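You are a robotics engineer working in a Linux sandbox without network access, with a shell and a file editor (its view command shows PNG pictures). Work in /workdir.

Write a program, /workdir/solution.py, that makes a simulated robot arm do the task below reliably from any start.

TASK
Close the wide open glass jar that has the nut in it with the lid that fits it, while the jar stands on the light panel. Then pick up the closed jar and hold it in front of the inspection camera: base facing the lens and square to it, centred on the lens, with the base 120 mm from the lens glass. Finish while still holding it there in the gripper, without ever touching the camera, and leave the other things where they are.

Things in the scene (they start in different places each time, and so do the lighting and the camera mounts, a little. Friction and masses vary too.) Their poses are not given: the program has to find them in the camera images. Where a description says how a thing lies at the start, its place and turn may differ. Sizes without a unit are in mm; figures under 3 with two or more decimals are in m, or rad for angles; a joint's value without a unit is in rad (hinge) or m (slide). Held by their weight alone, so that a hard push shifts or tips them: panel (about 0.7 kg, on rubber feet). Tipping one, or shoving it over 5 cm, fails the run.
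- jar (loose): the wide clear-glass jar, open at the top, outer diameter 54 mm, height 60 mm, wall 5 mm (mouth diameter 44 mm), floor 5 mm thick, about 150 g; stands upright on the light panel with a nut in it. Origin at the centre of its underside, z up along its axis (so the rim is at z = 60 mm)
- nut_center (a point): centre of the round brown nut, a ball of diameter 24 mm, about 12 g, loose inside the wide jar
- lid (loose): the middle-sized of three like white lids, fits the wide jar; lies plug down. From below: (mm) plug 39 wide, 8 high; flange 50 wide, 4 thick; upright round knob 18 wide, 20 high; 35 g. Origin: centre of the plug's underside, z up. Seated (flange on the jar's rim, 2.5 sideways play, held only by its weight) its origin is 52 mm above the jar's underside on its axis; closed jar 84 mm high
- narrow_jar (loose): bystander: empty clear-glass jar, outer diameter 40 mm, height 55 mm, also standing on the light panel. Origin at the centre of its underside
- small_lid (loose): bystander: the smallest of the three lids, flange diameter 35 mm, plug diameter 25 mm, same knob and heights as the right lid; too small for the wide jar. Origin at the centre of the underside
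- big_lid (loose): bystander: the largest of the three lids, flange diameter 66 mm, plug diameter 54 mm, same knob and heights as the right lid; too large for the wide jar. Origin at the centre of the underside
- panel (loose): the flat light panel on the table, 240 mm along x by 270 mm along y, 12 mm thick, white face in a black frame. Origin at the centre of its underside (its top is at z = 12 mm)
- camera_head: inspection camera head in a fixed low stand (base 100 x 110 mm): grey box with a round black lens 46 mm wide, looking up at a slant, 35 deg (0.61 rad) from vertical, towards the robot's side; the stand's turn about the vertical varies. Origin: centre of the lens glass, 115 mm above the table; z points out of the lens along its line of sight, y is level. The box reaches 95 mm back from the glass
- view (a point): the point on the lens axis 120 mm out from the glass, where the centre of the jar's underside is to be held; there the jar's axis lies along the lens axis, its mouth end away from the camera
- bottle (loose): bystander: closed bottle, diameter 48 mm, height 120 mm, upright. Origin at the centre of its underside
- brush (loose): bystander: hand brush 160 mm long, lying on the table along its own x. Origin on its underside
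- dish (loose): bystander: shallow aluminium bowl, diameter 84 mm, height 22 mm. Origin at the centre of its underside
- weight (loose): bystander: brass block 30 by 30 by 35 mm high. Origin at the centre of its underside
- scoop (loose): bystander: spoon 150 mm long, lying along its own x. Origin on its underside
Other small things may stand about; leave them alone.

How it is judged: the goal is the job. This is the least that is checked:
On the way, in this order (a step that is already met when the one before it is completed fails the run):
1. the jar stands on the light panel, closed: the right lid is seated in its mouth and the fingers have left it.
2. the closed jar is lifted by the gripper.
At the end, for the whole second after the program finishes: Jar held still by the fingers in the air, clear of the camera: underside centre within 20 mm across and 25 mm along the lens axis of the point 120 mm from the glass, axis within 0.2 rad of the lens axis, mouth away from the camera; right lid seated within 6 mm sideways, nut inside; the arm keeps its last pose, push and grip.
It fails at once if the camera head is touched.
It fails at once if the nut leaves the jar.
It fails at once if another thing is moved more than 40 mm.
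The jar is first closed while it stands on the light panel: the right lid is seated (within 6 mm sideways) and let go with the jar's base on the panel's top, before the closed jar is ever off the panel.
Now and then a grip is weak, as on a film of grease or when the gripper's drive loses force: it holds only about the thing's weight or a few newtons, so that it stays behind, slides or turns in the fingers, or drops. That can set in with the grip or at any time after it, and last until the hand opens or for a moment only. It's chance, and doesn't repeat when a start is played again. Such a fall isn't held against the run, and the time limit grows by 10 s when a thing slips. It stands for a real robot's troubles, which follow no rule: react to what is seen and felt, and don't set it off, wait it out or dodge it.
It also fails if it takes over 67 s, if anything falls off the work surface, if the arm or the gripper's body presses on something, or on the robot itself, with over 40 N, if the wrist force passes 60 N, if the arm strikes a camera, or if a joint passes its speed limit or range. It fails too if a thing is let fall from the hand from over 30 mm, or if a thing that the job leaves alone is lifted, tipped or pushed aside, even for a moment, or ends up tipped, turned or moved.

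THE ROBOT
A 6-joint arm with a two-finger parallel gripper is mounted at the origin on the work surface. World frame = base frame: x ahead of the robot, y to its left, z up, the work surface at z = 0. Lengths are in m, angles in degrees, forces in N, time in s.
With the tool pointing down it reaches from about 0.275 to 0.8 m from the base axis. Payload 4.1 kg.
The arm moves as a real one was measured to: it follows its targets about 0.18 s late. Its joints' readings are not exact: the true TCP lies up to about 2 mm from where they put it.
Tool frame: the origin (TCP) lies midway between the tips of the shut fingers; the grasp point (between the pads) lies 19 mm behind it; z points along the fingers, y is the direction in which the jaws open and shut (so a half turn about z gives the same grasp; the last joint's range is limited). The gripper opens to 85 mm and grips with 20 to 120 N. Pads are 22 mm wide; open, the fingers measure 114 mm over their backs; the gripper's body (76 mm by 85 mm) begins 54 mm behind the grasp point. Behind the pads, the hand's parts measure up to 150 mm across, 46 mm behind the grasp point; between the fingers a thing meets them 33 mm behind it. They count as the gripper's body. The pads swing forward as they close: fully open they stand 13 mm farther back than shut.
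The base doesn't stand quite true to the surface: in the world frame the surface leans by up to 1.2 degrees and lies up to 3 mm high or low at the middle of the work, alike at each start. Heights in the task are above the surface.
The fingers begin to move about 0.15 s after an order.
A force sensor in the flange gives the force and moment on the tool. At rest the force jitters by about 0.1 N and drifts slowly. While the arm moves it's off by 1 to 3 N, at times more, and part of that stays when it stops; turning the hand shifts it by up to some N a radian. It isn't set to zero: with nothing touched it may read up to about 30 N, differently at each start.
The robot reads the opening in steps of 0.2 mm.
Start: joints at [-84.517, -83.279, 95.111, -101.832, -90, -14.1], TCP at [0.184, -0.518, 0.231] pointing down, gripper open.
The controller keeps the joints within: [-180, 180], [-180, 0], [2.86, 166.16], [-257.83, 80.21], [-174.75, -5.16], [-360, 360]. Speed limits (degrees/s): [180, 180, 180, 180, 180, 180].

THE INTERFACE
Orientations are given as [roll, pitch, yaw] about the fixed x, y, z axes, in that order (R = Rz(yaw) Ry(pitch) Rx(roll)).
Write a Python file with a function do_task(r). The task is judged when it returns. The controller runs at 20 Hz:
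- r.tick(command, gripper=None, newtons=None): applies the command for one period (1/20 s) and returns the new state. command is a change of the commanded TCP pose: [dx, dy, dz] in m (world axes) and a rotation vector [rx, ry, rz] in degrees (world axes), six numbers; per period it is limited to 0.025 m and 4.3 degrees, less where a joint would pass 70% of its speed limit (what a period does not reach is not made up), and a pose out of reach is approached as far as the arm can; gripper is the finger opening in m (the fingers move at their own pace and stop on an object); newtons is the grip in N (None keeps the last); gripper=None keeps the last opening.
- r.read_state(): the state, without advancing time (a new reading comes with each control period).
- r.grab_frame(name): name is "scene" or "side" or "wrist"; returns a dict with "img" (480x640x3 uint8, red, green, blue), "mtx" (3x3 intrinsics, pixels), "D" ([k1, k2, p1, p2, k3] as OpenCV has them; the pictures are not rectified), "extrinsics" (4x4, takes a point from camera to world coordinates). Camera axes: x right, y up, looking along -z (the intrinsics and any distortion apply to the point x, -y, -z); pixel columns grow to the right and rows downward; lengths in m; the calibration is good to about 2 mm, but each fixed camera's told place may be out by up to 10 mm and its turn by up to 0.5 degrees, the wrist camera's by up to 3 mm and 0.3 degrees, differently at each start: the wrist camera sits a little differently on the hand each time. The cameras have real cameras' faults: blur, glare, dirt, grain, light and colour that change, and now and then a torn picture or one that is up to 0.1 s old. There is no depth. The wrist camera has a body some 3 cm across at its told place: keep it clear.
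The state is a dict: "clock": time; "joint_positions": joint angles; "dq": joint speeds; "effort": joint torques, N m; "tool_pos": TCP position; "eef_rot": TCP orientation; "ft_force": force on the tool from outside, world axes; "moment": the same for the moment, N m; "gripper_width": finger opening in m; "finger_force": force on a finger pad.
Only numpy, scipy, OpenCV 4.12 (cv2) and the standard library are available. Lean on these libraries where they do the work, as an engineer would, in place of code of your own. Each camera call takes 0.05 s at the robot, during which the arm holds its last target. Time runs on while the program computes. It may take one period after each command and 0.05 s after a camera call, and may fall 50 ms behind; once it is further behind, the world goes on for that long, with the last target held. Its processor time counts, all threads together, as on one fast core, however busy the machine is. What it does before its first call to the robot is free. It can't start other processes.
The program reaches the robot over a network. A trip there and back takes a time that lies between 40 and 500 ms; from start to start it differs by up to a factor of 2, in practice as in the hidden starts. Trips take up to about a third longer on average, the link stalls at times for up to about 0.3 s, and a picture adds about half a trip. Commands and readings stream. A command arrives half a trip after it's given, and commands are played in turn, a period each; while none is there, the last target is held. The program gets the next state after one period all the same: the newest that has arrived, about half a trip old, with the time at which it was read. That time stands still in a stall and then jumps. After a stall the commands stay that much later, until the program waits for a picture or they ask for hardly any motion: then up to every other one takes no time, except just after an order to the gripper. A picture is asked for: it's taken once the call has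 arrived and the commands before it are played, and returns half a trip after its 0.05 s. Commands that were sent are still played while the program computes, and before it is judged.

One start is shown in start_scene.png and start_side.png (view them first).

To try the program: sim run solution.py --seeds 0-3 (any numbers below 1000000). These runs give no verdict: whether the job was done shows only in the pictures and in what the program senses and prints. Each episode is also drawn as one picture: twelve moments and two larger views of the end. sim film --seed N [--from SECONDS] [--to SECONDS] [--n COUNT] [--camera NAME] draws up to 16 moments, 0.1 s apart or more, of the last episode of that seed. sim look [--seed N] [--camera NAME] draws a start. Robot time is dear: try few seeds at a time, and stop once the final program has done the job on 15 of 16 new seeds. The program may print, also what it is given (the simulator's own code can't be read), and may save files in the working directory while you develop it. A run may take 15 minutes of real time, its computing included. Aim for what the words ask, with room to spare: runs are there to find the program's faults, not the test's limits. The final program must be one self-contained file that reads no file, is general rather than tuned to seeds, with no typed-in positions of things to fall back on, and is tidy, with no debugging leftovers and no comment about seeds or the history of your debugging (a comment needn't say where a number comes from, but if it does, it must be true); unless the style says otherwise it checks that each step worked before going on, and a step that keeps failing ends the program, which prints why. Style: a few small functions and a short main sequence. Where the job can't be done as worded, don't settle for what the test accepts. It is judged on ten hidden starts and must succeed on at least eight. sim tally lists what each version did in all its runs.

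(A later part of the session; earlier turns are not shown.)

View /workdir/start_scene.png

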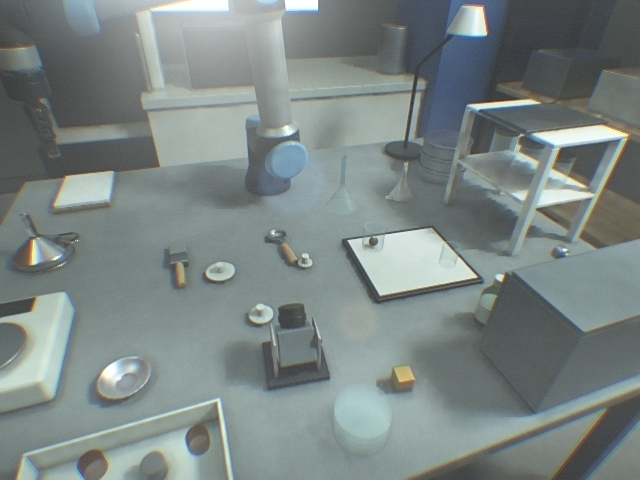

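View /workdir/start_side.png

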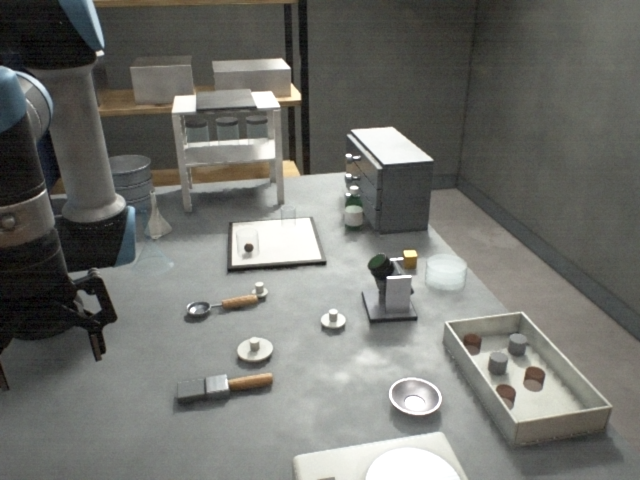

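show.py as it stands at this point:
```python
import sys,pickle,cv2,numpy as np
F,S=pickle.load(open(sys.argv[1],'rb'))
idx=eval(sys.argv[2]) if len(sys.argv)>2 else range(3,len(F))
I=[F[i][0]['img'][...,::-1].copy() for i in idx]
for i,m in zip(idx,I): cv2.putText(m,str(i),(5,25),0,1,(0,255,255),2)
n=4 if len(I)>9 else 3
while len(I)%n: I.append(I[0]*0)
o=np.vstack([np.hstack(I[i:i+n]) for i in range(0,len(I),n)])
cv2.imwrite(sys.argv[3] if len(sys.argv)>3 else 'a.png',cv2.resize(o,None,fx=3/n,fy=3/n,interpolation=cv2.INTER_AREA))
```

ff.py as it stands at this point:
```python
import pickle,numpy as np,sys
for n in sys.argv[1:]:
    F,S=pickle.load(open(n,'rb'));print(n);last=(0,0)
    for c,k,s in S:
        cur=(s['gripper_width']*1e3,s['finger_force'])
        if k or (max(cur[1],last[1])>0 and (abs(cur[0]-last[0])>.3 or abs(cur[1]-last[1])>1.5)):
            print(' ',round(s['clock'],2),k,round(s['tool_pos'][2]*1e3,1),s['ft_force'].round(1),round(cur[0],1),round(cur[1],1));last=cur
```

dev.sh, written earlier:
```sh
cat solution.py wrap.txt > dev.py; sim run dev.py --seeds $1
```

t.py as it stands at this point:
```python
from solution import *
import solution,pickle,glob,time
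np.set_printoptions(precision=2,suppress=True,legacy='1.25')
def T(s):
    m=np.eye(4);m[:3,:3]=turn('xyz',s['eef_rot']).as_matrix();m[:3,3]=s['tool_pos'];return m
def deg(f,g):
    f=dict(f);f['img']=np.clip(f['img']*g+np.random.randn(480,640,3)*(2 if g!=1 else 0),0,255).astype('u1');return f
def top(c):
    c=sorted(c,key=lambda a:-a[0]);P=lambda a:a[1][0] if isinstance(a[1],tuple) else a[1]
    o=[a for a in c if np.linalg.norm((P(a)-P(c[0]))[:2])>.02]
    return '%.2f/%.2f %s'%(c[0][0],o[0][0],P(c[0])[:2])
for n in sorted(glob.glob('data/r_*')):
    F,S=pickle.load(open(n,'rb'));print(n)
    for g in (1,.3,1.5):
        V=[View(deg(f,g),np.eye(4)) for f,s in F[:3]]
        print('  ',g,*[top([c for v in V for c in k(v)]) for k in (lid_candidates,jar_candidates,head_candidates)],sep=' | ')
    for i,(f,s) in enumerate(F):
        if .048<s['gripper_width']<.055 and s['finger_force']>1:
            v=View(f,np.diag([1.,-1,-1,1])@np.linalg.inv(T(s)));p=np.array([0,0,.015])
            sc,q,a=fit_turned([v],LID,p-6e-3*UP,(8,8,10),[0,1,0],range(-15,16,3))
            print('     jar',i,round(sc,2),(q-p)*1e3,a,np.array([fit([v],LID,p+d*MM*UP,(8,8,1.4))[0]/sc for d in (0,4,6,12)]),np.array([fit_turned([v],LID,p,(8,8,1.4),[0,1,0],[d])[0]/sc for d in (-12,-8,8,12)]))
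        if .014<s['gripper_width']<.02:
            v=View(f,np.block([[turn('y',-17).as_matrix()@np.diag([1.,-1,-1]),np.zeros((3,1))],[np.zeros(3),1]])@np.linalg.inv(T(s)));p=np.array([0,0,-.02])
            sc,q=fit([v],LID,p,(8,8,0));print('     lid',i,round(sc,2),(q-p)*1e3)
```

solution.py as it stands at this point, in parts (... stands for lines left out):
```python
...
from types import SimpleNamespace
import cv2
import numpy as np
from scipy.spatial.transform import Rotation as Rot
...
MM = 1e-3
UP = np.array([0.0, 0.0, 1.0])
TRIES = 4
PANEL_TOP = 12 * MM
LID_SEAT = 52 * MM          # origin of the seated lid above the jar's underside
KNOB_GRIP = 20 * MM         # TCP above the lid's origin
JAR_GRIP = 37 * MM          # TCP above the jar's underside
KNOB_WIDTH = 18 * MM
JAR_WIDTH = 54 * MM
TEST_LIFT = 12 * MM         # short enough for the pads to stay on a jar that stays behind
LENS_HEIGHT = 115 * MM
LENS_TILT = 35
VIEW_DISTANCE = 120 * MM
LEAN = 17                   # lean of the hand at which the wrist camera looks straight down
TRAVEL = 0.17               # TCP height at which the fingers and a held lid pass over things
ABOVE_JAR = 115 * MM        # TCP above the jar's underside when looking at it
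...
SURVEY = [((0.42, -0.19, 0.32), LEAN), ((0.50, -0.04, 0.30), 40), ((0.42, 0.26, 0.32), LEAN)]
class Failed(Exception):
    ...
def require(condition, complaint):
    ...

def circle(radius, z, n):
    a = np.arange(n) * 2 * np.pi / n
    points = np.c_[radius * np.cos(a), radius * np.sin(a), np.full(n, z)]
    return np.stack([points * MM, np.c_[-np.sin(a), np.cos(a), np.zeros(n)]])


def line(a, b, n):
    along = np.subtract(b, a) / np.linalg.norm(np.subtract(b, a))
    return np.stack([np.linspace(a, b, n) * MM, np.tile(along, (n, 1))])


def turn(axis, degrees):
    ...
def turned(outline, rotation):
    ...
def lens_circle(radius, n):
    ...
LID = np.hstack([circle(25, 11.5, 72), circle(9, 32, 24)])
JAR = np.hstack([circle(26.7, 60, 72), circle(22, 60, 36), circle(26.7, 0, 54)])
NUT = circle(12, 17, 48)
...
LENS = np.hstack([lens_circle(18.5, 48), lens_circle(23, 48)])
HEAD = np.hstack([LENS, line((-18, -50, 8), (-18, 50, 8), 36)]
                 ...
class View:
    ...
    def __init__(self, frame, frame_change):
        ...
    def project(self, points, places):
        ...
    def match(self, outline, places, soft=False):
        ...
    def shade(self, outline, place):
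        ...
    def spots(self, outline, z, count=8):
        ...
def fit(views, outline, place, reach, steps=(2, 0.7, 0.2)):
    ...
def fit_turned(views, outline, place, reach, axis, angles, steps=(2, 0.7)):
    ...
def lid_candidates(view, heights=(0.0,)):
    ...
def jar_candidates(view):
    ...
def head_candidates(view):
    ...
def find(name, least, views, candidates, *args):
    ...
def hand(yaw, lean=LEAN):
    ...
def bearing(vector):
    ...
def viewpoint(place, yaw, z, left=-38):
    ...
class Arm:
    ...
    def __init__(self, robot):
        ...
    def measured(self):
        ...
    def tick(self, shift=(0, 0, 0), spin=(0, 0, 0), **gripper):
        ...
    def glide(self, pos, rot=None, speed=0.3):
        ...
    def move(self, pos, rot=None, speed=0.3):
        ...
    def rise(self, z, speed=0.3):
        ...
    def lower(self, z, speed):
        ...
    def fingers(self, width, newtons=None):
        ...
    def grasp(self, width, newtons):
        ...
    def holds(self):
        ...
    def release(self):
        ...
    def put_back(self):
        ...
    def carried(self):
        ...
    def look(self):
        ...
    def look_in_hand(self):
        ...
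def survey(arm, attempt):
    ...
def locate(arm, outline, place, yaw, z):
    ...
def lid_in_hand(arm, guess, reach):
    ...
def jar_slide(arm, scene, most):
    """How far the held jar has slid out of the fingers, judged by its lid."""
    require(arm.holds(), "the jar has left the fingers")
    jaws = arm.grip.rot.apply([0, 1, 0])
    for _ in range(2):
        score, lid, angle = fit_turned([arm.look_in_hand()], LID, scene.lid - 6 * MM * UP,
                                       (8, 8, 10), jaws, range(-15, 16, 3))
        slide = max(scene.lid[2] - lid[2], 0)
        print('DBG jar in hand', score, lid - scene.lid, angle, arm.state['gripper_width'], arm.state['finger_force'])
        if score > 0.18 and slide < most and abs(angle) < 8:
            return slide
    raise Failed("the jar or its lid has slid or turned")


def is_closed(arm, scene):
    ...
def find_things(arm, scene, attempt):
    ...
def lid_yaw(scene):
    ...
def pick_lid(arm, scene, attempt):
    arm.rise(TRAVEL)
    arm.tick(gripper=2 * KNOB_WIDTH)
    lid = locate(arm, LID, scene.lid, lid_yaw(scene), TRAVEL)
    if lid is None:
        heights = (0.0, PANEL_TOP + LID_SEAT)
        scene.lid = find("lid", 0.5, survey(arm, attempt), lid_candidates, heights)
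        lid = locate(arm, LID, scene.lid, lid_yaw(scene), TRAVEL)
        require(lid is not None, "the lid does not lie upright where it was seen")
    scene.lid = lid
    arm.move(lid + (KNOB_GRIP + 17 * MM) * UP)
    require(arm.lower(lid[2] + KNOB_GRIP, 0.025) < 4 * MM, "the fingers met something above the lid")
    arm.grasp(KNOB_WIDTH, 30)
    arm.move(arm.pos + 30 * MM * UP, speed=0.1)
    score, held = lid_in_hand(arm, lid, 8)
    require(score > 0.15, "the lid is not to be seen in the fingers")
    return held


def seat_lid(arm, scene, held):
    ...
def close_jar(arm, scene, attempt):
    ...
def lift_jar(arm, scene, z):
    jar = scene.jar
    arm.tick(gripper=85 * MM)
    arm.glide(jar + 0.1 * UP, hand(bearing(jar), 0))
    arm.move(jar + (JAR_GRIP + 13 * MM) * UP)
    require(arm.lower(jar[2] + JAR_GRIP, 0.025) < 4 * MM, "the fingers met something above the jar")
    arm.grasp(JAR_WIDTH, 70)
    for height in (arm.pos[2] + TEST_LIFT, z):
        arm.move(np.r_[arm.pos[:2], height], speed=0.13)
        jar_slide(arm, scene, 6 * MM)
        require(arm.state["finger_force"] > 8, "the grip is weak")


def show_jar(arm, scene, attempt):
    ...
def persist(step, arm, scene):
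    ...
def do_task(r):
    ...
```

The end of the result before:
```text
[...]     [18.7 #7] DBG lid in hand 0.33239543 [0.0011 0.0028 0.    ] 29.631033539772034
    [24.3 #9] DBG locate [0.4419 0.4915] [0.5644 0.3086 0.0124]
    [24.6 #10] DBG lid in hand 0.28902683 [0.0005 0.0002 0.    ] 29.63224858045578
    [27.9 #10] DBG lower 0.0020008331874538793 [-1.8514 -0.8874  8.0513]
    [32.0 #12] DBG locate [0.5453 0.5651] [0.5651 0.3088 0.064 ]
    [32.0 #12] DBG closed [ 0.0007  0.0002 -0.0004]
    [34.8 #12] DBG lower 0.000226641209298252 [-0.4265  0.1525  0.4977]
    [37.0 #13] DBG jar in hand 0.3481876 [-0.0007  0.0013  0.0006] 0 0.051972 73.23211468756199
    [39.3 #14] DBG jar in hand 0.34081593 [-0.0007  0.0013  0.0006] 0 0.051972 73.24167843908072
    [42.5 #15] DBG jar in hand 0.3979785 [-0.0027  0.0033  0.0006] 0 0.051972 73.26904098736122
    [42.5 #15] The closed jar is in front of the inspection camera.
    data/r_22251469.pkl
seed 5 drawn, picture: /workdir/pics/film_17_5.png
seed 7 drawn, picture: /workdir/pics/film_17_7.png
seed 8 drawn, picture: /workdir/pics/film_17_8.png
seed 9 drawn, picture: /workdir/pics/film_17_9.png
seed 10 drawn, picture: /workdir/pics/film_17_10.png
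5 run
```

```bash
cd /workdir; python3 show.py data/r_22251008.pkl "[15,16,19,20,24,25,26]" a.png; python3 ff.py data/r_22251008.pkl data/r_22216456.pkl | grep -v "'gripper': 0.0[1-9]"
cat > t3.py <<'E'
exec(open('t.py').read().split('for n in sorted')[0])
np.set_printoptions(precision=1)
ARC=circle(26.7,0,96)[:,np.r_[0:20,77:96]]
for n in sorted(glob.glob('data/r_*')):
    F,S=pickle.load(open(n,'rb'));print(n)
    for i,(f,s) in enumerate(F):
        if .048<s['gripper_width']<.055 and s['finger_force']>1:
            v=View(f,np.diag([1.,-1,-1,1])@np.linalg.inv(T(s)));p=np.array([0,0,.015])
            sc,q,a=fit_turned([v],LID,p-6e-3*UP,(8,8,10),[0,1,0],range(-15,16,3))
            s2,b=fit([v],ARC,np.array([0,0,-.037]),(14,8,0))
            print('  ',i,round(sc,2),(q-p)*1e3,a,'| base',round(s2,2),b[:2]*1e3)
E
python3 t3.py
```

View /workdir/a.png

```text
data/r_22251008.pkl
  15.44 {'gripper': np.float64(0.030000000000000002), 'newtons': 30} 15.9 [  0.6 -16.6  -3.9] 36.1 0.0
  15.48 {'gripper': np.float64(0.028000000000000004), 'newtons': 30} 15.8 [  0.7 -16.3  -3.8] 36.1 0.0
  15.52 {'gripper': np.float64(0.026000000000000002), 'newtons': 30} 15.8 [  0.3 -16.7  -3.7] 36.1 0.0
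  15.58 {'gripper': np.float64(0.024), 'newtons': 30} 15.8 [  0.6 -16.7  -3.7] 36.1 0.0
  15.64 {'gripper': np.float64(0.022000000000000002), 'newtons': 30} 15.8 [  0.7 -16.8  -3.6] 36.1 0.0
  15.69 {'gripper': np.float64(0.020000000000000004), 'newtons': 30} 15.8 [  0.8 -16.5  -3.5] 36.1 0.0
  15.72 {'gripper': np.float64(0.018000000000000002), 'newtons': 30} 15.8 [  0.6 -16.7  -3.8] 32.5 0.0
  15.78 {'gripper': 0.0, 'newtons': None} 15.8 [  0.7 -16.7  -3.7] 28.1 0.0
  16.03 {} 15.8 [  0.6 -16.6  -3.7] 18.1 0.0
  16.08 {} 15.9 [  0.4 -16.4  -1.8] 16.3 29.7
  16.34 {} 15.8 [  0.8 -17.1  -3.6] 17.6 5.7
  16.38 {} 15.8 [  0.8 -17.   -3.4] 17.8 2.0
  17.14 {} 34.7 [  1.3 -17.9  -2.9] 8.1 0.0
  24.38 {'gripper': np.float64(0.030000000000000002), 'newtons': 30} 16.0 [  0.5 -17.1  -3.7] 36.1 0.0
  24.43 {'gripper': np.float64(0.028000000000000004), 'newtons': 30} 16.0 [  0.6 -16.6  -3.6] 36.1 0.0
  24.48 {'gripper': np.float64(0.026000000000000002), 'newtons': 30} 15.9 [  0.6 -16.9  -3.8] 36.1 0.0
  24.53 {'gripper': np.float64(0.024), 'newtons': 30} 15.9 [  0.5 -16.9  -3.6] 36.1 0.0
  24.57 {'gripper': np.float64(0.022000000000000002), 'newtons': 30} 15.9 [  0.4 -16.9  -3.5] 36.1 0.0
  24.63 {'gripper': np.float64(0.020000000000000004), 'newtons': 30} 15.9 [  0.5 -16.8  -3.9] 36.1 0.0
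  24.66 {'gripper': np.float64(0.018000000000000002), 'newtons': 30} 15.9 [  0.5 -16.8  -3.8] 34.6 0.0
  24.73 {'gripper': 0.0, 'newtons': None} 15.9 [  0.6 -16.8  -3.5] 28.1 0.0
  24.98 {} 15.9 [  0.5 -17.4  -3.7] 18.3 0.2
  25.01 {} 15.9 [ -0.7 -16.3   1.9] 16.8 21.0
  25.07 {} 16.0 [  0.8 -16.8  -1.7] 16.3 29.7
  35.74 {} 85.8 [  0.9 -18.3  -3.6] 22.4 0.0
  41.88 {'gripper': np.float64(0.066), 'newtons': 70} 49.8 [  1.9 -18.1  -2.4] 84.9 0.0
  41.92 {'gripper': np.float64(0.064), 'newtons': 70} 49.8 [  2.2 -18.1  -2.5] 84.9 0.0
  41.97 {'gripper': np.float64(0.062), 'newtons': 70} 49.7 [  1.9 -17.8  -2.4] 84.9 0.0
  42.02 {'gripper': np.float64(0.06), 'newtons': 70} 49.7 [  2.1 -17.9  -2.3] 84.9 0.0
  42.06 {'gripper': np.float64(0.057999999999999996), 'newtons': 70} 49.7 [  1.9 -17.8  -2.4] 84.9 0.0
  42.12 {'gripper': np.float64(0.056), 'newtons': 70} 49.7 [  2.1 -18.1  -2.4] 84.9 0.0
  42.17 {'gripper': np.float64(0.054), 'newtons': 70} 49.7 [  1.9 -17.8  -2.6] 81.5 0.0
  42.23 {'gripper': 0.0, 'newtons': None} 49.7 [  1.9 -17.9  -2.3] 73.9 0.0
  42.48 {} 49.9 [  1.3 -17.7  -0.2] 54.4 15.6
  42.52 {} 50.3 [  0.7 -18.5   2.8] 52.5 72.2
  44.0 {} 61.5 [  1.6 -18.3  -5.2] 51.7 73.8
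  50.35 {} 54.2 [  1.6 -17.6  -3.2] 55.4 0.0
  56.89 {'gripper': np.float64(0.066), 'newtons': 70} 49.8 [  2.3 -18.3  -2.5] 84.9 0.0
  56.94 {'gripper': np.float64(0.064), 'newtons': 70} 49.8 [  2.6 -18.2  -2.8] 84.9 0.0
  56.98 {'gripper': np.float64(0.062), 'newtons': 70} 49.7 [  2.6 -18.3  -2.3] 84.9 0.0
  57.03 {'gripper': np.float64(0.06), 'newtons': 70} 49.7 [  2.5 -18.2  -2.8] 84.9 0.0
  57.08 {'gripper': np.float64(0.057999999999999996), 'newtons': 70} 49.7 [  2.3 -18.2  -2.7] 84.9 0.0
  57.12 {'gripper': np.float64(0.056), 'newtons': 70} 49.7 [  2.5 -18.2  -2.5] 84.9 0.0
  57.18 {'gripper': np.float64(0.054), 'newtons': 70} 49.7 [  2.3 -17.9  -2.7] 81.5 0.0
  57.23 {'gripper': 0.0, 'newtons': None} 49.7 [  2.2 -17.8  -2.5] 75.2 0.0
  57.49 {} 49.7 [  1.4 -18.3   0.5] 54.2 5.6
  57.54 {} 50.3 [  1.4 -17.8   2. ] 52.0 72.3
  61.27 {} 50.3 [  1.5 -18.3  -2.6] 55.6 0.0
  67.62 {'gripper': np.float64(0.066), 'newtons': 70} 49.8 [  1.9 -17.7  -2.2] 84.9 0.0
  67.67 {'gripper': np.float64(0.064), 'newtons': 70} 49.8 [  1.8 -17.6  -2.3] 84.9 0.0
  67.68 {'gripper': np.float64(0.062), 'newtons': 70} 49.7 [  1.9 -17.6  -2.2] 84.9 0.0
  67.78 {'gripper': np.float64(0.06), 'newtons': 70} 49.7 [  2.  -17.9  -2.4] 84.9 0.0
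  67.83 {'gripper': np.float64(0.057999999999999996), 'newtons': 70} 49.7 [  1.7 -18.   -2.3] 84.9 0.0
  67.88 {'gripper': np.float64(0.056), 'newtons': 70} 49.7 [  1.9 -17.7  -2.6] 84.9 0.0
  67.92 {'gripper': np.float64(0.054), 'newtons': 70} 49.7 [  2.  -17.8  -2.3] 81.5 0.0
  67.96 {'gripper': 0.0, 'newtons': None} 49.7 [  2.  -17.8  -2.4] 76.1 0.0
  68.22 {} 49.7 [  1.6 -18.1   0.9] 54.4 4.0
  68.27 {} 50.2 [  1.8 -17.9   2.4] 52.2 73.0
data/r_22216456.pkl
  15.35 {'gripper': np.float64(0.030000000000000002), 'newtons': 30} 17.4 [ 2.7  1.1 11.9] 36.1 0.0
  15.41 {'gripper': np.float64(0.028000000000000004), 'newtons': 30} 17.3 [ 2.9  1.  11.4] 36.1 0.0
  15.46 {'gripper': np.float64(0.026000000000000002), 'newtons': 30} 17.2 [ 2.9  0.7 11.6] 36.1 0.0
  15.51 {'gripper': np.float64(0.024), 'newtons': 30} 17.2 [ 2.6  1.  11.9] 36.1 0.0
  15.54 {'gripper': np.float64(0.022000000000000002), 'newtons': 30} 17.2 [ 2.8  0.9 11.6] 36.1 0.0
  15.6 {'gripper': np.float64(0.020000000000000004), 'newtons': 30} 17.2 [ 2.7  0.8 11.6] 35.4 0.0
  15.66 {'gripper': np.float64(0.018000000000000002), 'newtons': 30} 17.2 [ 2.7  0.8 11.6] 29.0 0.0
  15.71 {'gripper': 0.0, 'newtons': None} 17.2 [ 2.9  0.7 11.6] 26.8 0.0
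  15.91 {} 17.2 [ 2.7  0.1 11.8] 18.8 0.1
  15.96 {} 17.2 [ 1.3  1.1 16.6] 16.8 19.5
  16.0 {} 17.3 [ 2.5  1.1 13. ] 16.3 29.4
  26.25 {} 85.9 [ 4.5  1.9 11.1] 38.3 0.0
  32.22 {'gripper': np.float64(0.066), 'newtons': 70} 51.6 [ 4.9  2.1 11.1] 84.9 0.0
  32.25 {'gripper': np.float64(0.064), 'newtons': 70} 51.5 [ 5.   2.4 10.9] 84.9 0.0
  32.31 {'gripper': np.float64(0.062), 'newtons': 70} 51.5 [ 5.1  2.  10.9] 84.9 0.0
  32.38 {'gripper': np.float64(0.06), 'newtons': 70} 51.4 [ 4.9  2.5 11.1] 84.9 0.0
  32.42 {'gripper': np.float64(0.057999999999999996), 'newtons': 70} 51.4 [ 4.7  2.2 10.6] 84.9 0.0
  32.45 {'gripper': np.float64(0.056), 'newtons': 70} 51.4 [ 4.8  2.2 10.9] 84.9 0.0
  32.52 {'gripper': np.float64(0.054), 'newtons': 70} 51.4 [ 4.6  2.2 10.9] 78.3 0.0
  32.58 {'gripper': 0.0, 'newtons': None} 51.4 [ 4.7  2.3 11. ] 71.7 0.0
  32.77 {} 51.4 [ 6.6 -1.  11.8] 55.4 0.5
  32.82 {} 51.4 [ 5.3  1.7 11.2] 54.2 0.1
  32.88 {} 52.0 [ 4.   1.5 15.6] 51.2 73.2
  36.02 {} 239.0 [4.9 1.9 8.7] 51.5 59.1
  36.08 {} 239.7 [5.  2.1 9.4] 52.2 15.5
  36.12 {} 240.1 [4.7 2.9 8.2] 50.8 79.0
data/r_21839584.pkl
   12 0.35 [-0.7  4.  -0.7] 0 | base 0.56 [0.  3.6]
   13 0.33 [0.7 3.3 0.7] 3 | base 0.44 [0.2 3.6]
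   14 0.45 [-1.3  5.3 -1.3] 0 | base 0.55 [0.2 3.8]
data/r_21845359.pkl
   12 0.47 [-0.7  0.  -0.7] 0 | base 0.64 [-0.2  0.9]
   13 0.52 [-0.7  0.  -0.7] 0 | base 0.63 [-0.3  0.9]
   14 0.38 [-2.  2.  0.] 3 | base 0.64 [-0.4  1.1]
data/r_22049338.pkl
   13 0.48 [-0.1  1.4 -2.1] 0 | base 0.7 [0.7 1.2]
   14 0.51 [-0.1  1.4 -2.1] 0 | base 0.69 [0.9 1.2]
   15 0.44 [ 0.7  2.  -0.6] 3 | base 0.61 [0.9 1.6]
data/r_22050945.pkl
   13 0.37 [2.7 0.  2.7] 0 | base 0.49 [-0.2  1.3]
   14 0.43 [-0.7  0.7 -0.1] 0 | base 0.67 [-0.2  1.3]
   15 0.33 [0.  2.7 1.3] 0 | base 0.6 [0.  1.6]
data/r_22054110.pkl
   15 0.4 [ 2.7 -0.7  2.1] -3 | base 0.45 [0.9 0.6]
   16 0.49 [ 0.   0.  -0.7] 0 | base 0.32 [-6.5  6.7]
   17 0.3 [2.7 0.  3.4] -3 | base 0.55 [1.1 0.9]
data/r_22069029.pkl
data/r_22211370.pkl
   13 0.43 [ 0.   1.3 -2. ] 0 | base 0.69 [1.1 2. ]
   14 0.45 [-0.7  2.  -3.4] 0 | base 0.72 [1.1 2. ]
   15 0.41 [-1.3  4.  -2.6] 0 | base 0.65 [1.1 2.3]
data/r_22214459.pkl
   13 0.37 [-0.7  0.  -2. ] 0 | base 0.62 [0.5 0. ]
   14 0.4 [ 1.4 -0.7  0.1] 0 | base 0.7 [0.5 0. ]
   15 0.42 [-1.3  1.3 -2.6] 3 | base 0.63 [0.7 0.3]
data/r_22216456.pkl
   13 0.34 [ 0.6  0.7 -0.1] 3 | base 0.61 [0.4 2.2]
   14 0.43 [-0.7  2.  -5.4] 0 | base 0.77 [1.1 2. ]
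   15 0.53 [-0.6  3.3 -3.9] 0 | base 0.33 [-11.7   6.9]
   16 0.53 [-0.6  3.3 -3.9] 0 | base 0.33 [-10.7   6.2]
data/r_22251008.pkl
   15 0.37 [ 1.4  0.7 -0.7] 3 | base 0.44 [0.  0.7]
   16 0.42 [-0.7  0.7 -6.1] 0 | base 0.53 [1.1 0.2]
   17 0.42 [-0.7  0.7 -6.1] 0 | base 0.53 [0.9 0.2]
   20 0.37 [ 1.9 -0.7  2. ] -3 | base 0.42 [0.  0.7]
   21 0.38 [-0.7  0.7 -2.1] 0 | base 0.43 [0.  0.7]
   24 0.37 [ 1.9 -0.7  2. ] -3 | base 0.42 [0.  0.7]
   25 0.39 [-0.7  0.7 -1.4] 0 | base 0.5 [0.  0.5]
   26 0.47 [-0.7  2.  -0.7] 0 | base 0.58 [0.  1.1]
data/r_22251469.pkl
   13 0.35 [0.7 1.3 0. ] 0 | base 0.53 [-0.3  3.1]
   14 0.35 [0.7 1.3 0. ] 0 | base 0.7 [-0.5  3.3]
   15 0.41 [0.  4.  0.7] 0 | base 0.61 [-0.2  3.5]
```

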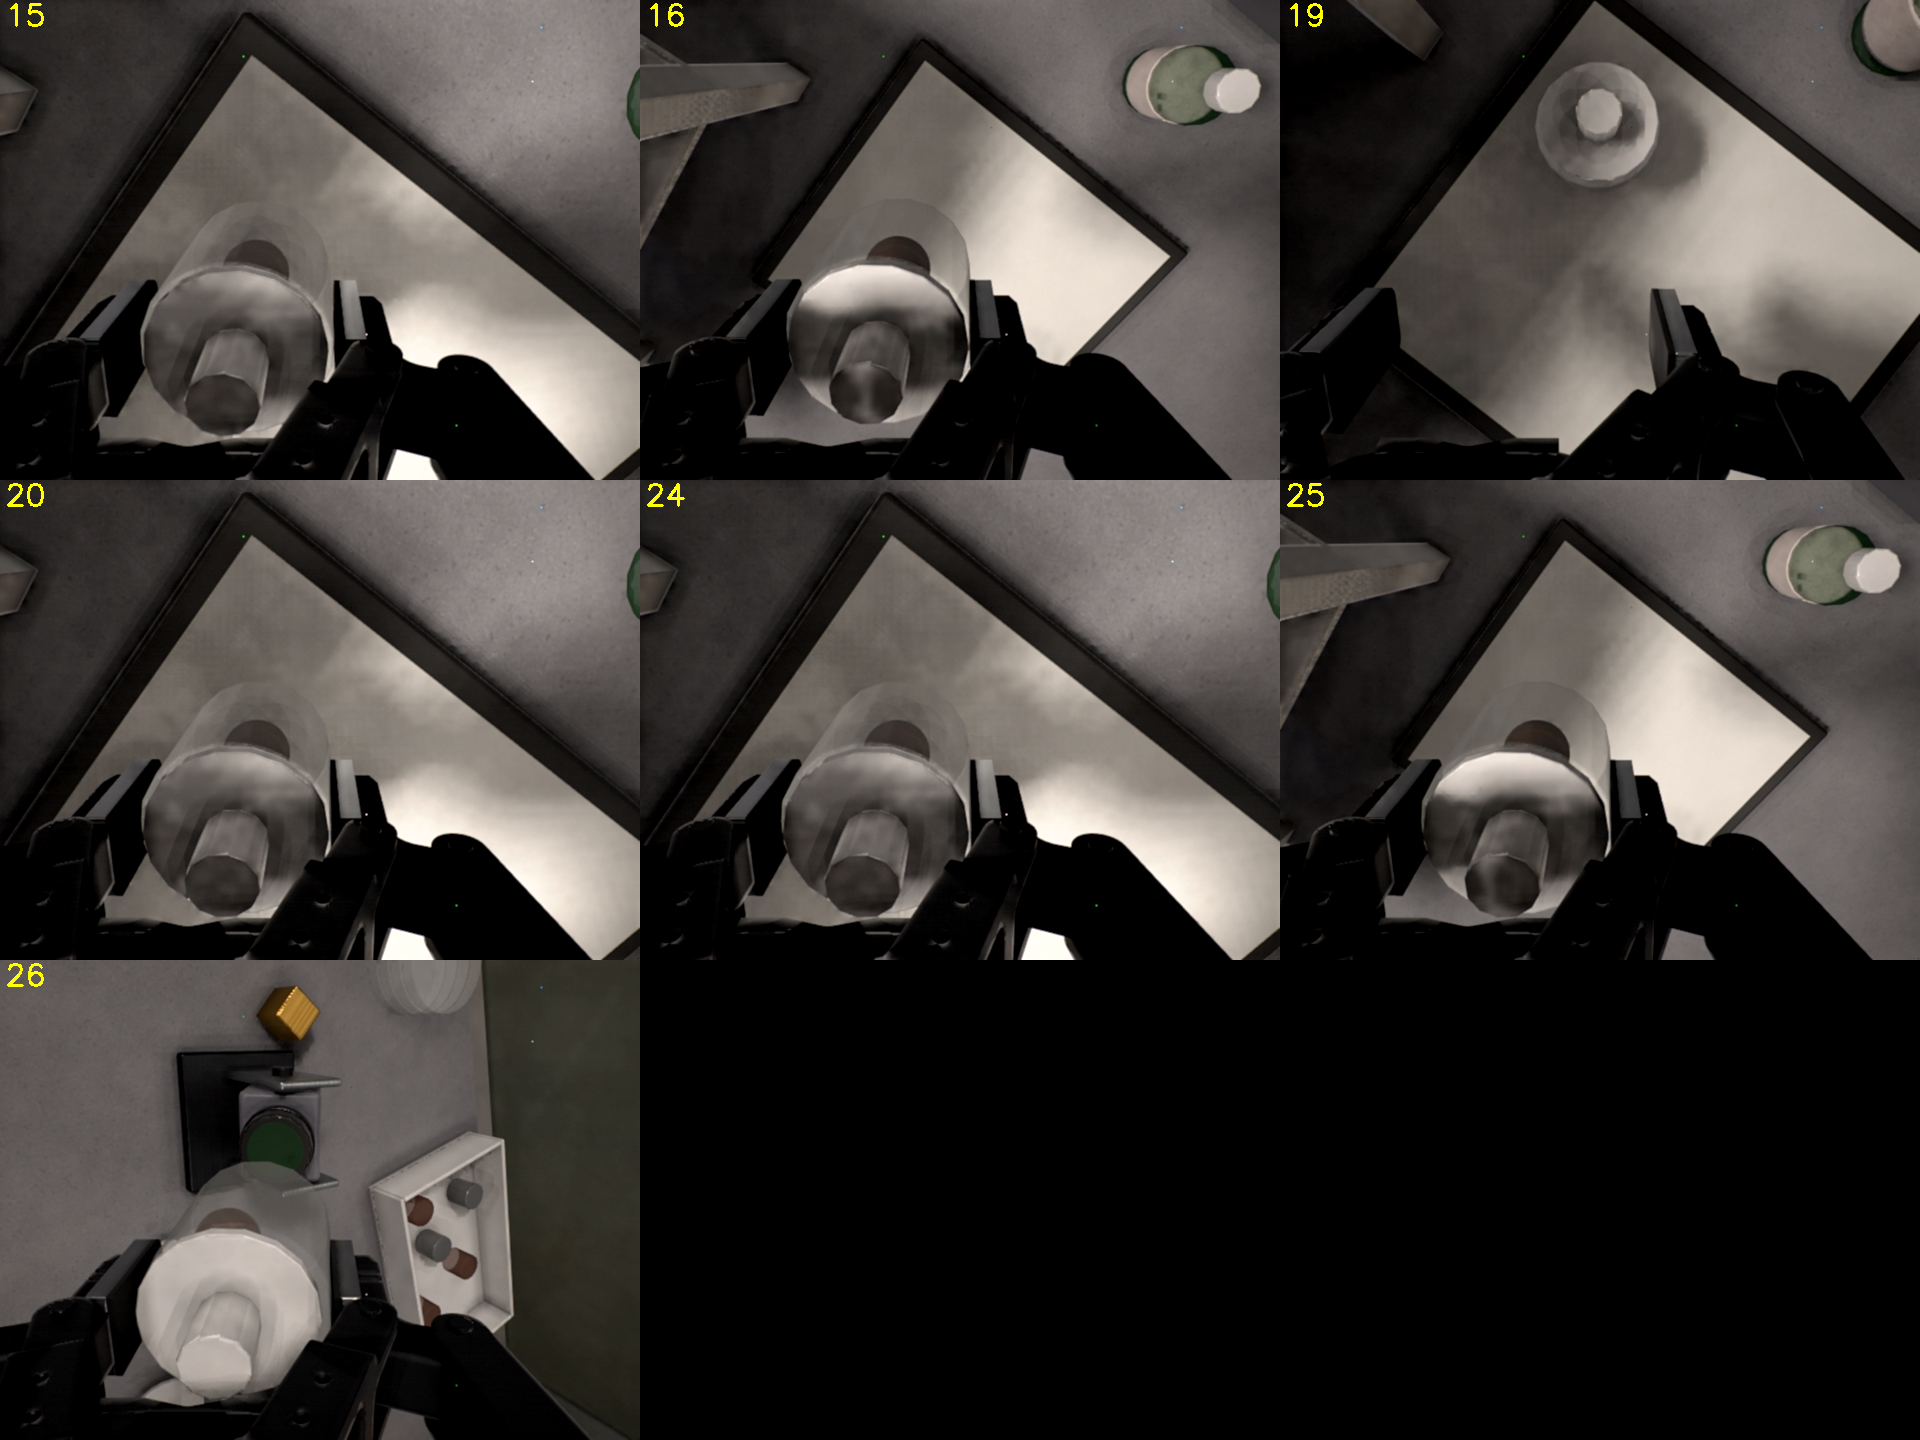

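```bash
cd /workdir; cat > t3.py <<'E'
exec(open('t.py').read().split('for n in sorted')[0])
np.set_printoptions(precision=1)
def arc(r,z,n,k): return circle(r,z,n)[:,np.r_[0:k+1,n-k:n]]
M=np.hstack([circle(24.8,12,72),arc(24.8,8,72,12),circle(9,32,32),arc(9,12,32,6),arc(26.7,-52,96,18)])
rng=np.random.default_rng(0)
for n in sorted(glob.glob('data/r_*')):
    F,S=pickle.load(open(n,'rb'));print(n)
    for i,(f,s) in enumerate(F):
        if .048<s['gripper_width']<.055 and s['finger_force']>1:
            v=View(f,np.diag([1.,-1,-1,1])@np.linalg.inv(T(s)));p=np.array([0,0,.015]);o=[]
            for k in range(3):
                t=time.process_time()
                sc,q,a=fit_turned([v],M,p-6e-3*UP+rng.uniform(-1,1,3)*MM,(7,7,10),[0,1,0],range(-15,16,3),(1.3,.4))
                o.append('%.2f %-16s %3d'%(sc,(q-p)*1e3,a))
            print('  ',i,*o,'%.2f'%(time.process_time()-t),sep=' | ')
E
python3 t3.py
```

```text
data/r_21839584.pkl
   | 12 | 0.39 [-0.1  3.8 -0.3]   0 | 0.39 [-0.1  3.6 -0.4]   0 | 0.38 [-0.2  3.9 -0.6]   0 | 0.06
   | 13 | 0.34 [-0.3  3.6 -0.8]   0 | 0.34 [-0.2  3.5 -0.4]   0 | 0.35 [-0.1  3.7 -0.6]   0 | 0.06
   | 14 | 0.40 [-0.   4.6  0.4]   0 | 0.40 [-0.3  4.6 -0. ]   0 | 0.40 [-0.6  5.  -0.6]   0 | 0.06
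data/r_21845359.pkl
   | 12 | 0.45 [ 0.1 -0.  -0.1]   0 | 0.45 [-0.   0.2 -0.1]   0 | 0.45 [ 0.   0.1 -0.3]   0 | 0.05
   | 13 | 0.44 [-0.5  0.4 -0.9]   0 | 0.46 [-0.3  0.1 -0.3]   0 | 0.46 [-0.2  0.1 -0.1]   0 | 0.06
   | 14 | 0.35 [0.4 0.8 2.5]      0 | 0.35 [0.5 0.7 2.8]      0 | 0.34 [0.4 0.8 2.7]      0 | 0.06
data/r_22049338.pkl
   | 13 | 0.49 [ 0.6  1.  -0.8]   0 | 0.50 [ 0.6  1.2 -1.2]   0 | 0.50 [ 0.3  1.1 -1.5]   0 | 0.06
   | 14 | 0.52 [ 0.2  1.3 -2.2]   0 | 0.53 [ 0.3  1.3 -1.9]   0 | 0.52 [ 0.5  1.2 -1.2]   0 | 0.05
   | 15 | 0.39 [-0.1  2.2 -1.3]   0 | 0.40 [ 0.4  1.9 -1. ]   0 | 0.40 [-0.   2.1 -1.2]   0 | 0.06
data/r_22050945.pkl
   | 13 | 0.33 [-0.9  1.  -1.6]   0 | 0.33 [-1.   0.9 -1.6]   0 | 0.33 [-0.8  0.9 -1.5]   0 | 0.05
   | 14 | 0.41 [-0.8  0.9 -1.3]   0 | 0.41 [-0.6  1.  -0.8]   0 | 0.41 [-0.7  0.9 -0.9]   0 | 0.06
   | 15 | 0.33 [1.  0.9 4.7]      0 | 0.33 [1.  0.8 4.3]      0 | 0.33 [0.9 0.8 4.3]      0 | 0.06
data/r_22054110.pkl
   | 15 | 0.34 [ 0.9 -0.  -0.5]   0 | 0.36 [ 0.4  0.  -1.4]   0 | 0.36 [ 0.5  0.  -1.2]   0 | 0.05
   | 16 | 0.40 [ 0.8 -0.2  0. ]   0 | 0.41 [ 0.6 -0.1 -0.7]   0 | 0.41 [ 0.6 -0.1 -0.3]   0 | 0.06
   | 17 | 0.36 [0.8 1.2 0.2]      0 | 0.35 [0.9 1.1 0.6]      0 | 0.35 [0.6 1.  0.1]      0 | 0.06
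data/r_22069029.pkl
data/r_22211370.pkl
   | 13 | 0.45 [ 0.2  1.5 -1.9]   0 | 0.45 [ 0.1  1.4 -2.3]   0 | 0.44 [ 0.2  1.6 -2.4]   0 | 0.06
   | 14 | 0.45 [ 0.2  1.7 -2.2]   0 | 0.46 [ 0.2  1.5 -2.2]   0 | 0.46 [ 0.3  1.4 -2. ]   0 | 0.06
   | 15 | 0.37 [-0.5  3.8 -2.5]   0 | 0.37 [-0.4  3.7 -2.3]   0 | 0.37 [-0.4  3.7 -2.1]   0 | 0.06
data/r_22214459.pkl
   | 13 | 0.38 [-0.4  0.1 -1.9]   0 | 0.39 [-0.4 -0.1 -1.8]   0 | 0.38 [-0.1 -0.4 -1.6]   0 | 0.06
   | 14 | 0.43 [-0.3  0.  -1.8]   0 | 0.43 [-0.  -0.3 -1.3]   0 | 0.44 [-0.4 -0.  -2. ]   0 | 0.06
   | 15 | 0.38 [ 0.7  0.4 -0.2]   0 | 0.38 [ 0.7  0.4 -0.2]   0 | 0.38 [ 0.6  0.4 -0.4]   0 | 0.06
data/r_22216456.pkl
   | 13 | 0.39 [-0.2  2.  -2. ]   0 | 0.39 [-0.4  1.8 -1.9]   0 | 0.39 [-0.3  2.  -2. ]   0 | 0.06
   | 14 | 0.47 [-0.3  1.9 -5.1]   0 | 0.47 [ 0.2  1.6 -4.1]   0 | 0.47 [-0.2  1.9 -5. ]   0 | 0.06
   | 15 | 0.46 [ 0.   3.  -3.7]   0 | 0.44 [ 0.3  3.2 -3.3]   0 | 0.46 [ 0.1  3.1 -3.5]   0 | 0.06
   | 16 | 0.44 [-0.1  2.9 -3.8]   0 | 0.45 [ 0.1  3.  -3.6]   0 | 0.45 [ 0.   3.  -3.5]   0 | 0.06
data/r_22251008.pkl
   | 15 | 0.36 [-0.1  0.4 -1.5]   0 | 0.36 [-0.1  0.4 -1.6]   0 | 0.36 [-0.1  0.4 -1.5]   0 | 0.06
   | 16 | 0.39 [ 0.1  0.6 -5.2]   0 | 0.40 [ 0.2  0.4 -4.9]   0 | 0.40 [-0.1  0.4 -5.3]   0 | 0.06
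   | 17 | 0.39 [-0.   0.2 -5.4]   0 | 0.40 [-0.2  0.4 -5.7]   0 | 0.40 [-0.1  0.6 -5.3]   0 | 0.06
   | 20 | 0.36 [-0.3  0.6 -1.7]   0 | 0.37 [-0.2  0.4 -1.2]   0 | 0.37 [-0.1  0.2 -1.2]   0 | 0.06
   | 21 | 0.37 [-0.4  0.6 -1.7]   0 | 0.35 [-0.2  0.2 -1. ]   0 | 0.36 [ 0.1  0.2 -0.9]   0 | 0.06
   | 24 | 0.37 [-0.4  0.3 -1.6]   0 | 0.36 [-0.1  0.2 -1.2]   0 | 0.36 [-0.1  0.2 -1. ]   0 | 0.06
   | 25 | 0.39 [-0.4  0.4 -1.6]   0 | 0.38 [-0.5  0.4 -1.8]   0 | 0.37 [ 0.   0.4 -0.6]   0 | 0.06
   | 26 | 0.44 [-0.7  2.2 -0.9]   0 | 0.45 [-0.5  2.2 -0.6]   0 | 0.43 [-0.7  2.4 -1.3]   0 | 0.06
data/r_22251469.pkl
   | 13 | 0.31 [-0.8  2.1 -1.9]   0 | 0.27 [ 1.7  3.2 -0.7]   3 | 0.30 [-1.3  2.3 -2.2]   0 | 0.06
   | 14 | 0.32 [-0.8  2.3 -1.6]   0 | 0.32 [-1.1  2.3 -1.8]   0 | 0.32 [-0.8  2.1 -1.5]   0 | 0.06
   | 15 | 0.36 [0.1 3.6 0.9]      0 | 0.36 [-0.1  3.7  0.7]   0 | 0.36 [-0.   3.8  0.6]   0 | 0.06
```

```bash
cd /workdir; python3 - <<'E'
s=open('solution.py').read()
def rep(a,b):
    global s
    assert s.count(a)==1,a;s=s.replace(a,b)
rep('''def line(a''','''def arc(radius, z, n):
    """The part of a circle that faces +x."""
    return np.roll(circle(radius, z, 3 * n), n // 2, axis=1)[:, :n]


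def line(a''')
rep('''NUT = ''','''# The closed jar as seen in the hand, in the lid's frame.
CLOSED_JAR = np.hstack([circle(24.8, 12, 72), arc(24.8, 8, 25), circle(9, 32, 32), arc(9, 12, 13),
                        arc(26.7, -52, 37)])
NUT = ''')
rep('''    """How far the held jar has slid out of the fingers, judged by its lid."""''','''    """How far the held jar has slid out of the fingers; fails if it has turned or lost its lid."""''')
rep('''    jaws = arm.grip.rot.apply([0, 1, 0])
''','''    ahead, jaws, _ = arm.grip.rot.as_matrix().T
    outline = turned(CLOSED_JAR, turn("z", bearing(ahead)))
''')
rep('''fit_turned([arm.look_in_hand()], LID, scene.lid - 6 * MM * UP,
                                       (8, 8, 10), jaws, range(-15, 16, 3))''','''fit_turned([arm.look_in_hand()], outline, scene.lid - 6 * MM * UP,
                                       (8, 8, 10), jaws, range(-15, 16, 3), (1.3, 0.4))''')
rep('jar_slide(arm, scene, 6 * MM)','jar_slide(arm, scene, 7.5 * MM)')
rep('''        require(arm.state["finger_force"] > 8, "the grip is weak")''','''        require(arm.state["finger_force"] > WEAK_GRIP, "the grip on the jar is weak")''')
rep('''    require(score > 0.15, "the lid is not to be seen in the fingers")
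''','''    require(score > 0.15, "the lid is not to be seen in the fingers")
    require(arm.state["finger_force"] > WEAK_GRIP, "the grip on the lid is weak")
''')
rep('''TEST_LIFT =''','''WEAK_GRIP = 6               # finger force in N below which a thing is not carried off
TEST_LIFT =''')
open('solution.py','w').write(s)
E
sh dev.sh 11-16 | cut -c1-140 | grep -v drawn
```

```text
seed 11: ran (42.18 s, 0.78 s of it while the program computed)
  peaks (forces smoothed over 0.04 s; joint_speed as a share of its limit): {'wrist_N': 10.38, 'joint_speed': 0.47}
  printed:
    [6.0 #2] DBG find lid 0.85786545 [ 0.4593 -0.089  -0.0099]
    [6.1 #2] DBG find jar 1.6801288 [0.5235 0.2761 0.012 ]
    [6.3 #2] DBG find camera head 0.6024181 (array([ 0.6217, -0.1477,  0.    ]), 10)
    [10.0 #4] DBG head 0.5513818 [ 0.6264 -0.1477 -0.0067] 9.0
    [13.0 #6] DBG locate [0.7418 0.7538] [ 0.4595 -0.0885 -0.0052]
    [15.8 #6] DBG lower 0.00021498768246419261 [ 0.6103 -0.4681  0.1861]
    [18.1 #7] DBG lid in hand 0.3813235 [-0.0007  0.0007  0.    ] 29.612236618995667
    [22.8 #9] DBG locate [0.4729 0.4806] [0.5233 0.2686 0.011 ]
    [23.0 #10] DBG lid in hand 0.4095384 [0.     0.0002 0.    ] 29.614851772785187
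    [26.2 #10] DBG lower 0.0012586633087988824 [-1.1516 -0.3673  6.4861]
    [30.1 #12] DBG locate [0.4142 0.3706] [0.5244 0.2679 0.0619]
    [30.1 #12] DBG closed [ 0.0011 -0.0007 -0.0011]
    [32.8 #12] DBG lower 0.00023291727273964946 [-0.2158  0.1175  0.3929]
    [35.1 #13] DBG jar in hand 0.42162335 [-0.0021  0.     -0.0007] 0 0.05246 73.31631772220135
    [37.6 #14] DBG jar in hand 0.44667566 [-0.0017  0.     -0.0003] 0 0.05246 73.3265883475542
    [40.8 #15] DBG jar in hand 0.29160488 [-0.0038  0.0022  0.0006] 0 0.05246 73.3818423631601
    [40.8 #15] The closed jar is in front of the inspection camera.
    data/r_22349825.pkl
seed 12: ran (40.57 s, 0.76 s of it while the program computed)
  peaks (forces smoothed over 0.04 s; joint_speed as a share of its limit): {'wrist_N': 11.07, 'joint_speed': 0.58}
  printed:
    [6.0 #2] DBG find lid 0.83561033 [ 0.4349 -0.102  -0.0001]
    [6.0 #2] DBG find jar 1.430293 [0.4786 0.1176 0.012 ]
    [6.3 #2] DBG find camera head 0.5806246 (array([ 0.6214, -0.1847,  0.    ]), 10)
    [9.9 #4] DBG head 0.550531 [ 0.6214 -0.1847 -0.0013] 10.0
    [12.8 #6] DBG locate [0.7314 0.7625] [ 0.4351 -0.1018 -0.0009]
    [15.5 #6] DBG lower 0.0001819606494972842 [ 0.5852  0.4604 -0.1393]
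    [17.7 #7] DBG lid in hand 0.4122171 [-0.0002  0.0015  0.    ] 29.252484440803528
    [21.9 #9] DBG locate [0.4363 0.489 ] [0.4711 0.1128 0.0137]
    [22.1 #10] DBG lid in hand 0.26085255 [0.0002 0.     0.    ] 5.758523494005203
    [25.3 #10] DBG lower 0.0002788381733446338 [-0.3848 -0.0281 -0.1184]
    [29.0 #12] DBG locate [0.5662 0.5373] [0.4713 0.1126 0.0644]
    [29.0 #12] DBG closed [ 0.0002 -0.0002 -0.0013]
    [31.9 #12] DBG lower 0.00021743042682553781 [ 0.7681 -0.8113  0.0566]
    [34.0 #13] DBG jar in hand 0.38784555 [-0.0004  0.0013 -0.0012] 0 0.051727999999999996 73.10386028140783
    [36.3 #14] DBG jar in hand 0.4014142 [-0.0004  0.0009 -0.0012] 0 0.051727999999999996 73.11223156750202
    [39.2 #15] DBG jar in hand 0.32508126 [0.0008 0.0026 0.0017] 0 0.051727999999999996 73.12862640246749
    [39.2 #15] The closed jar is in front of the inspection camera.
    data/r_22349699.pkl
seed 13: ran (44.1 s, 0.74 s of it while the program computed)
  peaks (forces smoothed over 0.04 s; joint_speed as a share of its limit): {'wrist_N': 25.87, 'joint_speed': 0.46}
  printed:
    [6.1 #2] DBG find lid 0.8733339 [ 0.4828 -0.3285 -0.0079]
    [6.1 #2] DBG find jar 1.4599421 [0.583  0.3302 0.012 ]
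    [6.3 #2] DBG find camera head 0.6049001 (array([ 0.6778, -0.1124,  0.    ]), 15)
    [10.1 #4] DBG head 0.62128603 [ 0.6778 -0.1117  0.0007] 16.0
    [13.4 #6] DBG locate [0.7959 0.7901] [ 0.4813 -0.3267 -0.0038]
    [16.2 #6] DBG lower 0.0002119466514486877 [ 0.3678 -0.4703 -0.3191]
    [18.6 #7] DBG lid in hand 0.27278432 [-0.0014 -0.0002  0.    ] 29.25169140100479
    [24.7 #9] DBG locate [0.387  0.5003] [0.5797 0.3302 0.0159]
    [24.9 #10] DBG lid in hand 0.22182555 [0.0002 0.0007 0.    ] 29.275854527950287
    [28.0 #10] DBG lower 0.0047473828047678995 [-0.9499 -0.5084  5.5234]
    [31.9 #12] DBG locate [0.5424 0.6429] [0.5815 0.3307 0.0669]
    [31.9 #12] DBG closed [ 0.0018  0.0005 -0.001 ]
    [34.7 #12] DBG lower 0.0002399078598359708 [0.012  0.4499 0.4742]
    [37.0 #13] DBG jar in hand 0.4931286 [-0.0008 -0.0004 -0.0011] 0 0.051727999999999996 73.10147132724524
    [39.4 #14] DBG jar in hand 0.50500524 [-0.0008 -0.0004 -0.0011] 0 0.051727999999999996 73.10978427529335
    [42.7 #15] DBG jar in hand 0.3406183 [-0.0005  0.0009  0.0004] 0 0.051727999999999996 73.14923895522952
    [42.7 #15] The closed jar is in front of the inspection camera.
    data/r_22350768.pkl
seed 14: ran (40.91 s, 0.75 s of it while the program computed)
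  peaks (forces smoothed over 0.04 s; joint_speed as a share of its limit): {'wrist_N': 7.42, 'joint_speed': 0.47}
  printed:
    [5.5 #2] DBG find lid 0.8916163 [ 0.465  -0.3322 -0.0059]
    [5.6 #2] DBG find jar 1.692141 [0.5722 0.2385 0.012 ]
    [5.8 #2] DBG find camera head 0.58060265 (array([ 0.6947, -0.1537,  0.    ]), 5)
    [9.2 #4] DBG head 0.53269255 [ 0.6947 -0.153  -0.002 ] 4.0
    [12.1 #6] DBG locate [0.7592 0.7688] [ 0.4652 -0.3313 -0.0052]
    [14.6 #6] DBG lower 0.0002123761751602407 [ 0.4908 -0.3033 -0.3058]
    [16.9 #7] DBG lid in hand 0.43052515 [-0.0004  0.0011  0.    ] 29.498073756694794
    [22.0 #9] DBG locate [0.4205 0.5365] [0.5649 0.2387 0.0142]
    [22.2 #10] DBG lid in hand 0.33460513 [-0.0004 -0.0002  0.    ] 29.499575793743134
    [25.6 #10] DBG lower 0.0005610975300475995 [-1.4928  0.0539  4.8028]
    [29.4 #12] DBG locate [0.5057 0.5526] [0.5659 0.2394 0.0643]
    [29.4 #12] DBG closed [ 0.001   0.0007 -0.0019]
    [31.9 #12] DBG lower 0.0002996935375429166 [-0.3652 -0.178  -0.7994]
    [34.1 #13] DBG jar in hand 0.5424555 [-0.0013  0.     -0.0003] 0 0.051727999999999996 73.21066450327635
    [36.4 #14] DBG jar in hand 0.5177467 [-0.0013  0.     -0.0004] 0 0.051727999999999996 73.22707671672106
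    [39.6 #15] DBG jar in hand 0.34029666 [-0.0021  0.0013 -0.0003] 0 0.051727999999999996 73.28684009844437
    [39.6 #15] The closed jar is in front of the inspection camera.
    data/r_22348604.pkl
seed 15: ran (41.29 s, 0.8 s of it while the program computed)
  peaks (forces smoothed over 0.04 s; joint_speed as a share of its limit): {'wrist_N': 34.25, 'joint_speed': 0.55}
  printed:
    [5.9 #2] DBG find lid 0.8696094 [ 0.4432 -0.0109 -0.0007]
    [6.0 #2] DBG find jar 1.7674693 [0.4901 0.1729 0.012 ]
    [6.2 #2] DBG find camera head 0.51564217 (array([ 0.6458, -0.1185,  0.    ]), 0)
    [9.9 #4] DBG head 0.48985654 [ 0.6471 -0.1165 -0.0052] -2.0
    [12.9 #6] DBG locate [0.6482 0.6732] [ 0.4441 -0.0105  0.0024]
    [15.5 #6] DBG lower 0.00028647042825448096 [0.4314 0.2795 0.7899]
    [17.8 #7] DBG lid in hand 0.30495608 [0.0005 0.0036 0.    ] 29.253618121147156
    [21.9 #9] DBG locate [0.4559 0.4843] [0.4823 0.1749 0.0136]
    [22.1 #10] DBG lid in hand 0.22210968 [0. 0. 0.] 29.256264567375183
    [25.1 #10] DBG lower 0.004597474874591584 [-0.0556  0.2392  5.2059]
    [29.0 #12] DBG locate [0.4111 0.3845] [0.4834 0.1751 0.0655]
    [29.0 #12] DBG closed [ 0.0011  0.0002 -0.0001]
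    [31.7 #12] DBG lower 0.00021679891029124931 [ 0.0074 -0.0364  0.0577]
    [33.9 #13] DBG jar in hand 0.38586813 [-0.0026  0.0035 -0.0056] 0 0.050752 78.18823853507638
    [36.2 #14] DBG jar in hand 0.35944805 [-0.0022  0.0035 -0.0056] 0 0.050752 78.19754563272
    [39.0 #15] DBG jar in hand 0.344773 [-0.0026  0.0048 -0.0043] 0 0.050752 78.28860693611205
    [39.9 #16] DBG jar in hand 0.33970356 [-0.0026  0.0048 -0.0043] 0 0.050752 78.28872585436329
    [39.9 #16] The closed jar is in front of the inspection camera.
    data/r_22388392.pkl
seed 16: ran (41.79 s, 0.73 s of it while the program computed)
  peaks (forces smoothed over 0.04 s; joint_speed as a share of its limit): {'wrist_N': 8.56, 'joint_speed': 0.45}
  printed:
    [5.7 #2] DBG find lid 0.5502366 [ 0.3622 -0.3047 -0.0101]
    [5.8 #2] DBG find jar 1.6605095 [0.5825 0.1736 0.012 ]
    [6.0 #2] DBG find camera head 0.55470484 (array([ 0.6237, -0.1529,  0.    ]), -25)
    [9.4 #4] DBG head 0.58262587 [ 0.6284 -0.1549 -0.002 ] -23.5
    [12.4 #6] DBG locate [0.77  0.709] [ 0.3642 -0.3018 -0.005 ]
    [15.1 #6] DBG lower 0.0002593080347915288 [0.3405 0.0529 0.0736]
    [17.4 #7] DBG lid in hand 0.44101277 [0.0007 0.0018 0.    ] 29.25189435482025
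    [22.4 #9] DBG locate [0.374  0.4989] [0.5718 0.1741 0.0146]
    [22.6 #10] DBG lid in hand 0.24653204 [ 0.     -0.0005  0.    ] 29.263189136981964
    [26.9 #10] DBG lower 0.00046144427201001703 [-0.9745 -0.0211  4.5774]
    [30.5 #12] DBG locate [0.5868 0.5703] [0.5723 0.1741 0.0646]
    [30.5 #12] DBG closed [ 0.0005  0.     -0.002 ]
    [33.1 #12] DBG lower 0.00022649466853622013 [ 0.3997 -0.5549 -0.3078]
    [35.4 #13] DBG jar in hand 0.3948604 [-0.0008  0.0013  0.0001] 0 0.05124 73.04274835623801
    [37.7 #14] DBG jar in hand 0.39084905 [-0.0004  0.0013  0.0005] 0 0.05124 73.05234398692846
    [40.4 #15] DBG jar in hand 0.30905366 [-0.0016  0.003   0.0002] 0 0.05124 73.07535937987268
    [40.4 #15] The closed jar is in front of the inspection camera.
    data/r_22387680.pkl
6 run
```

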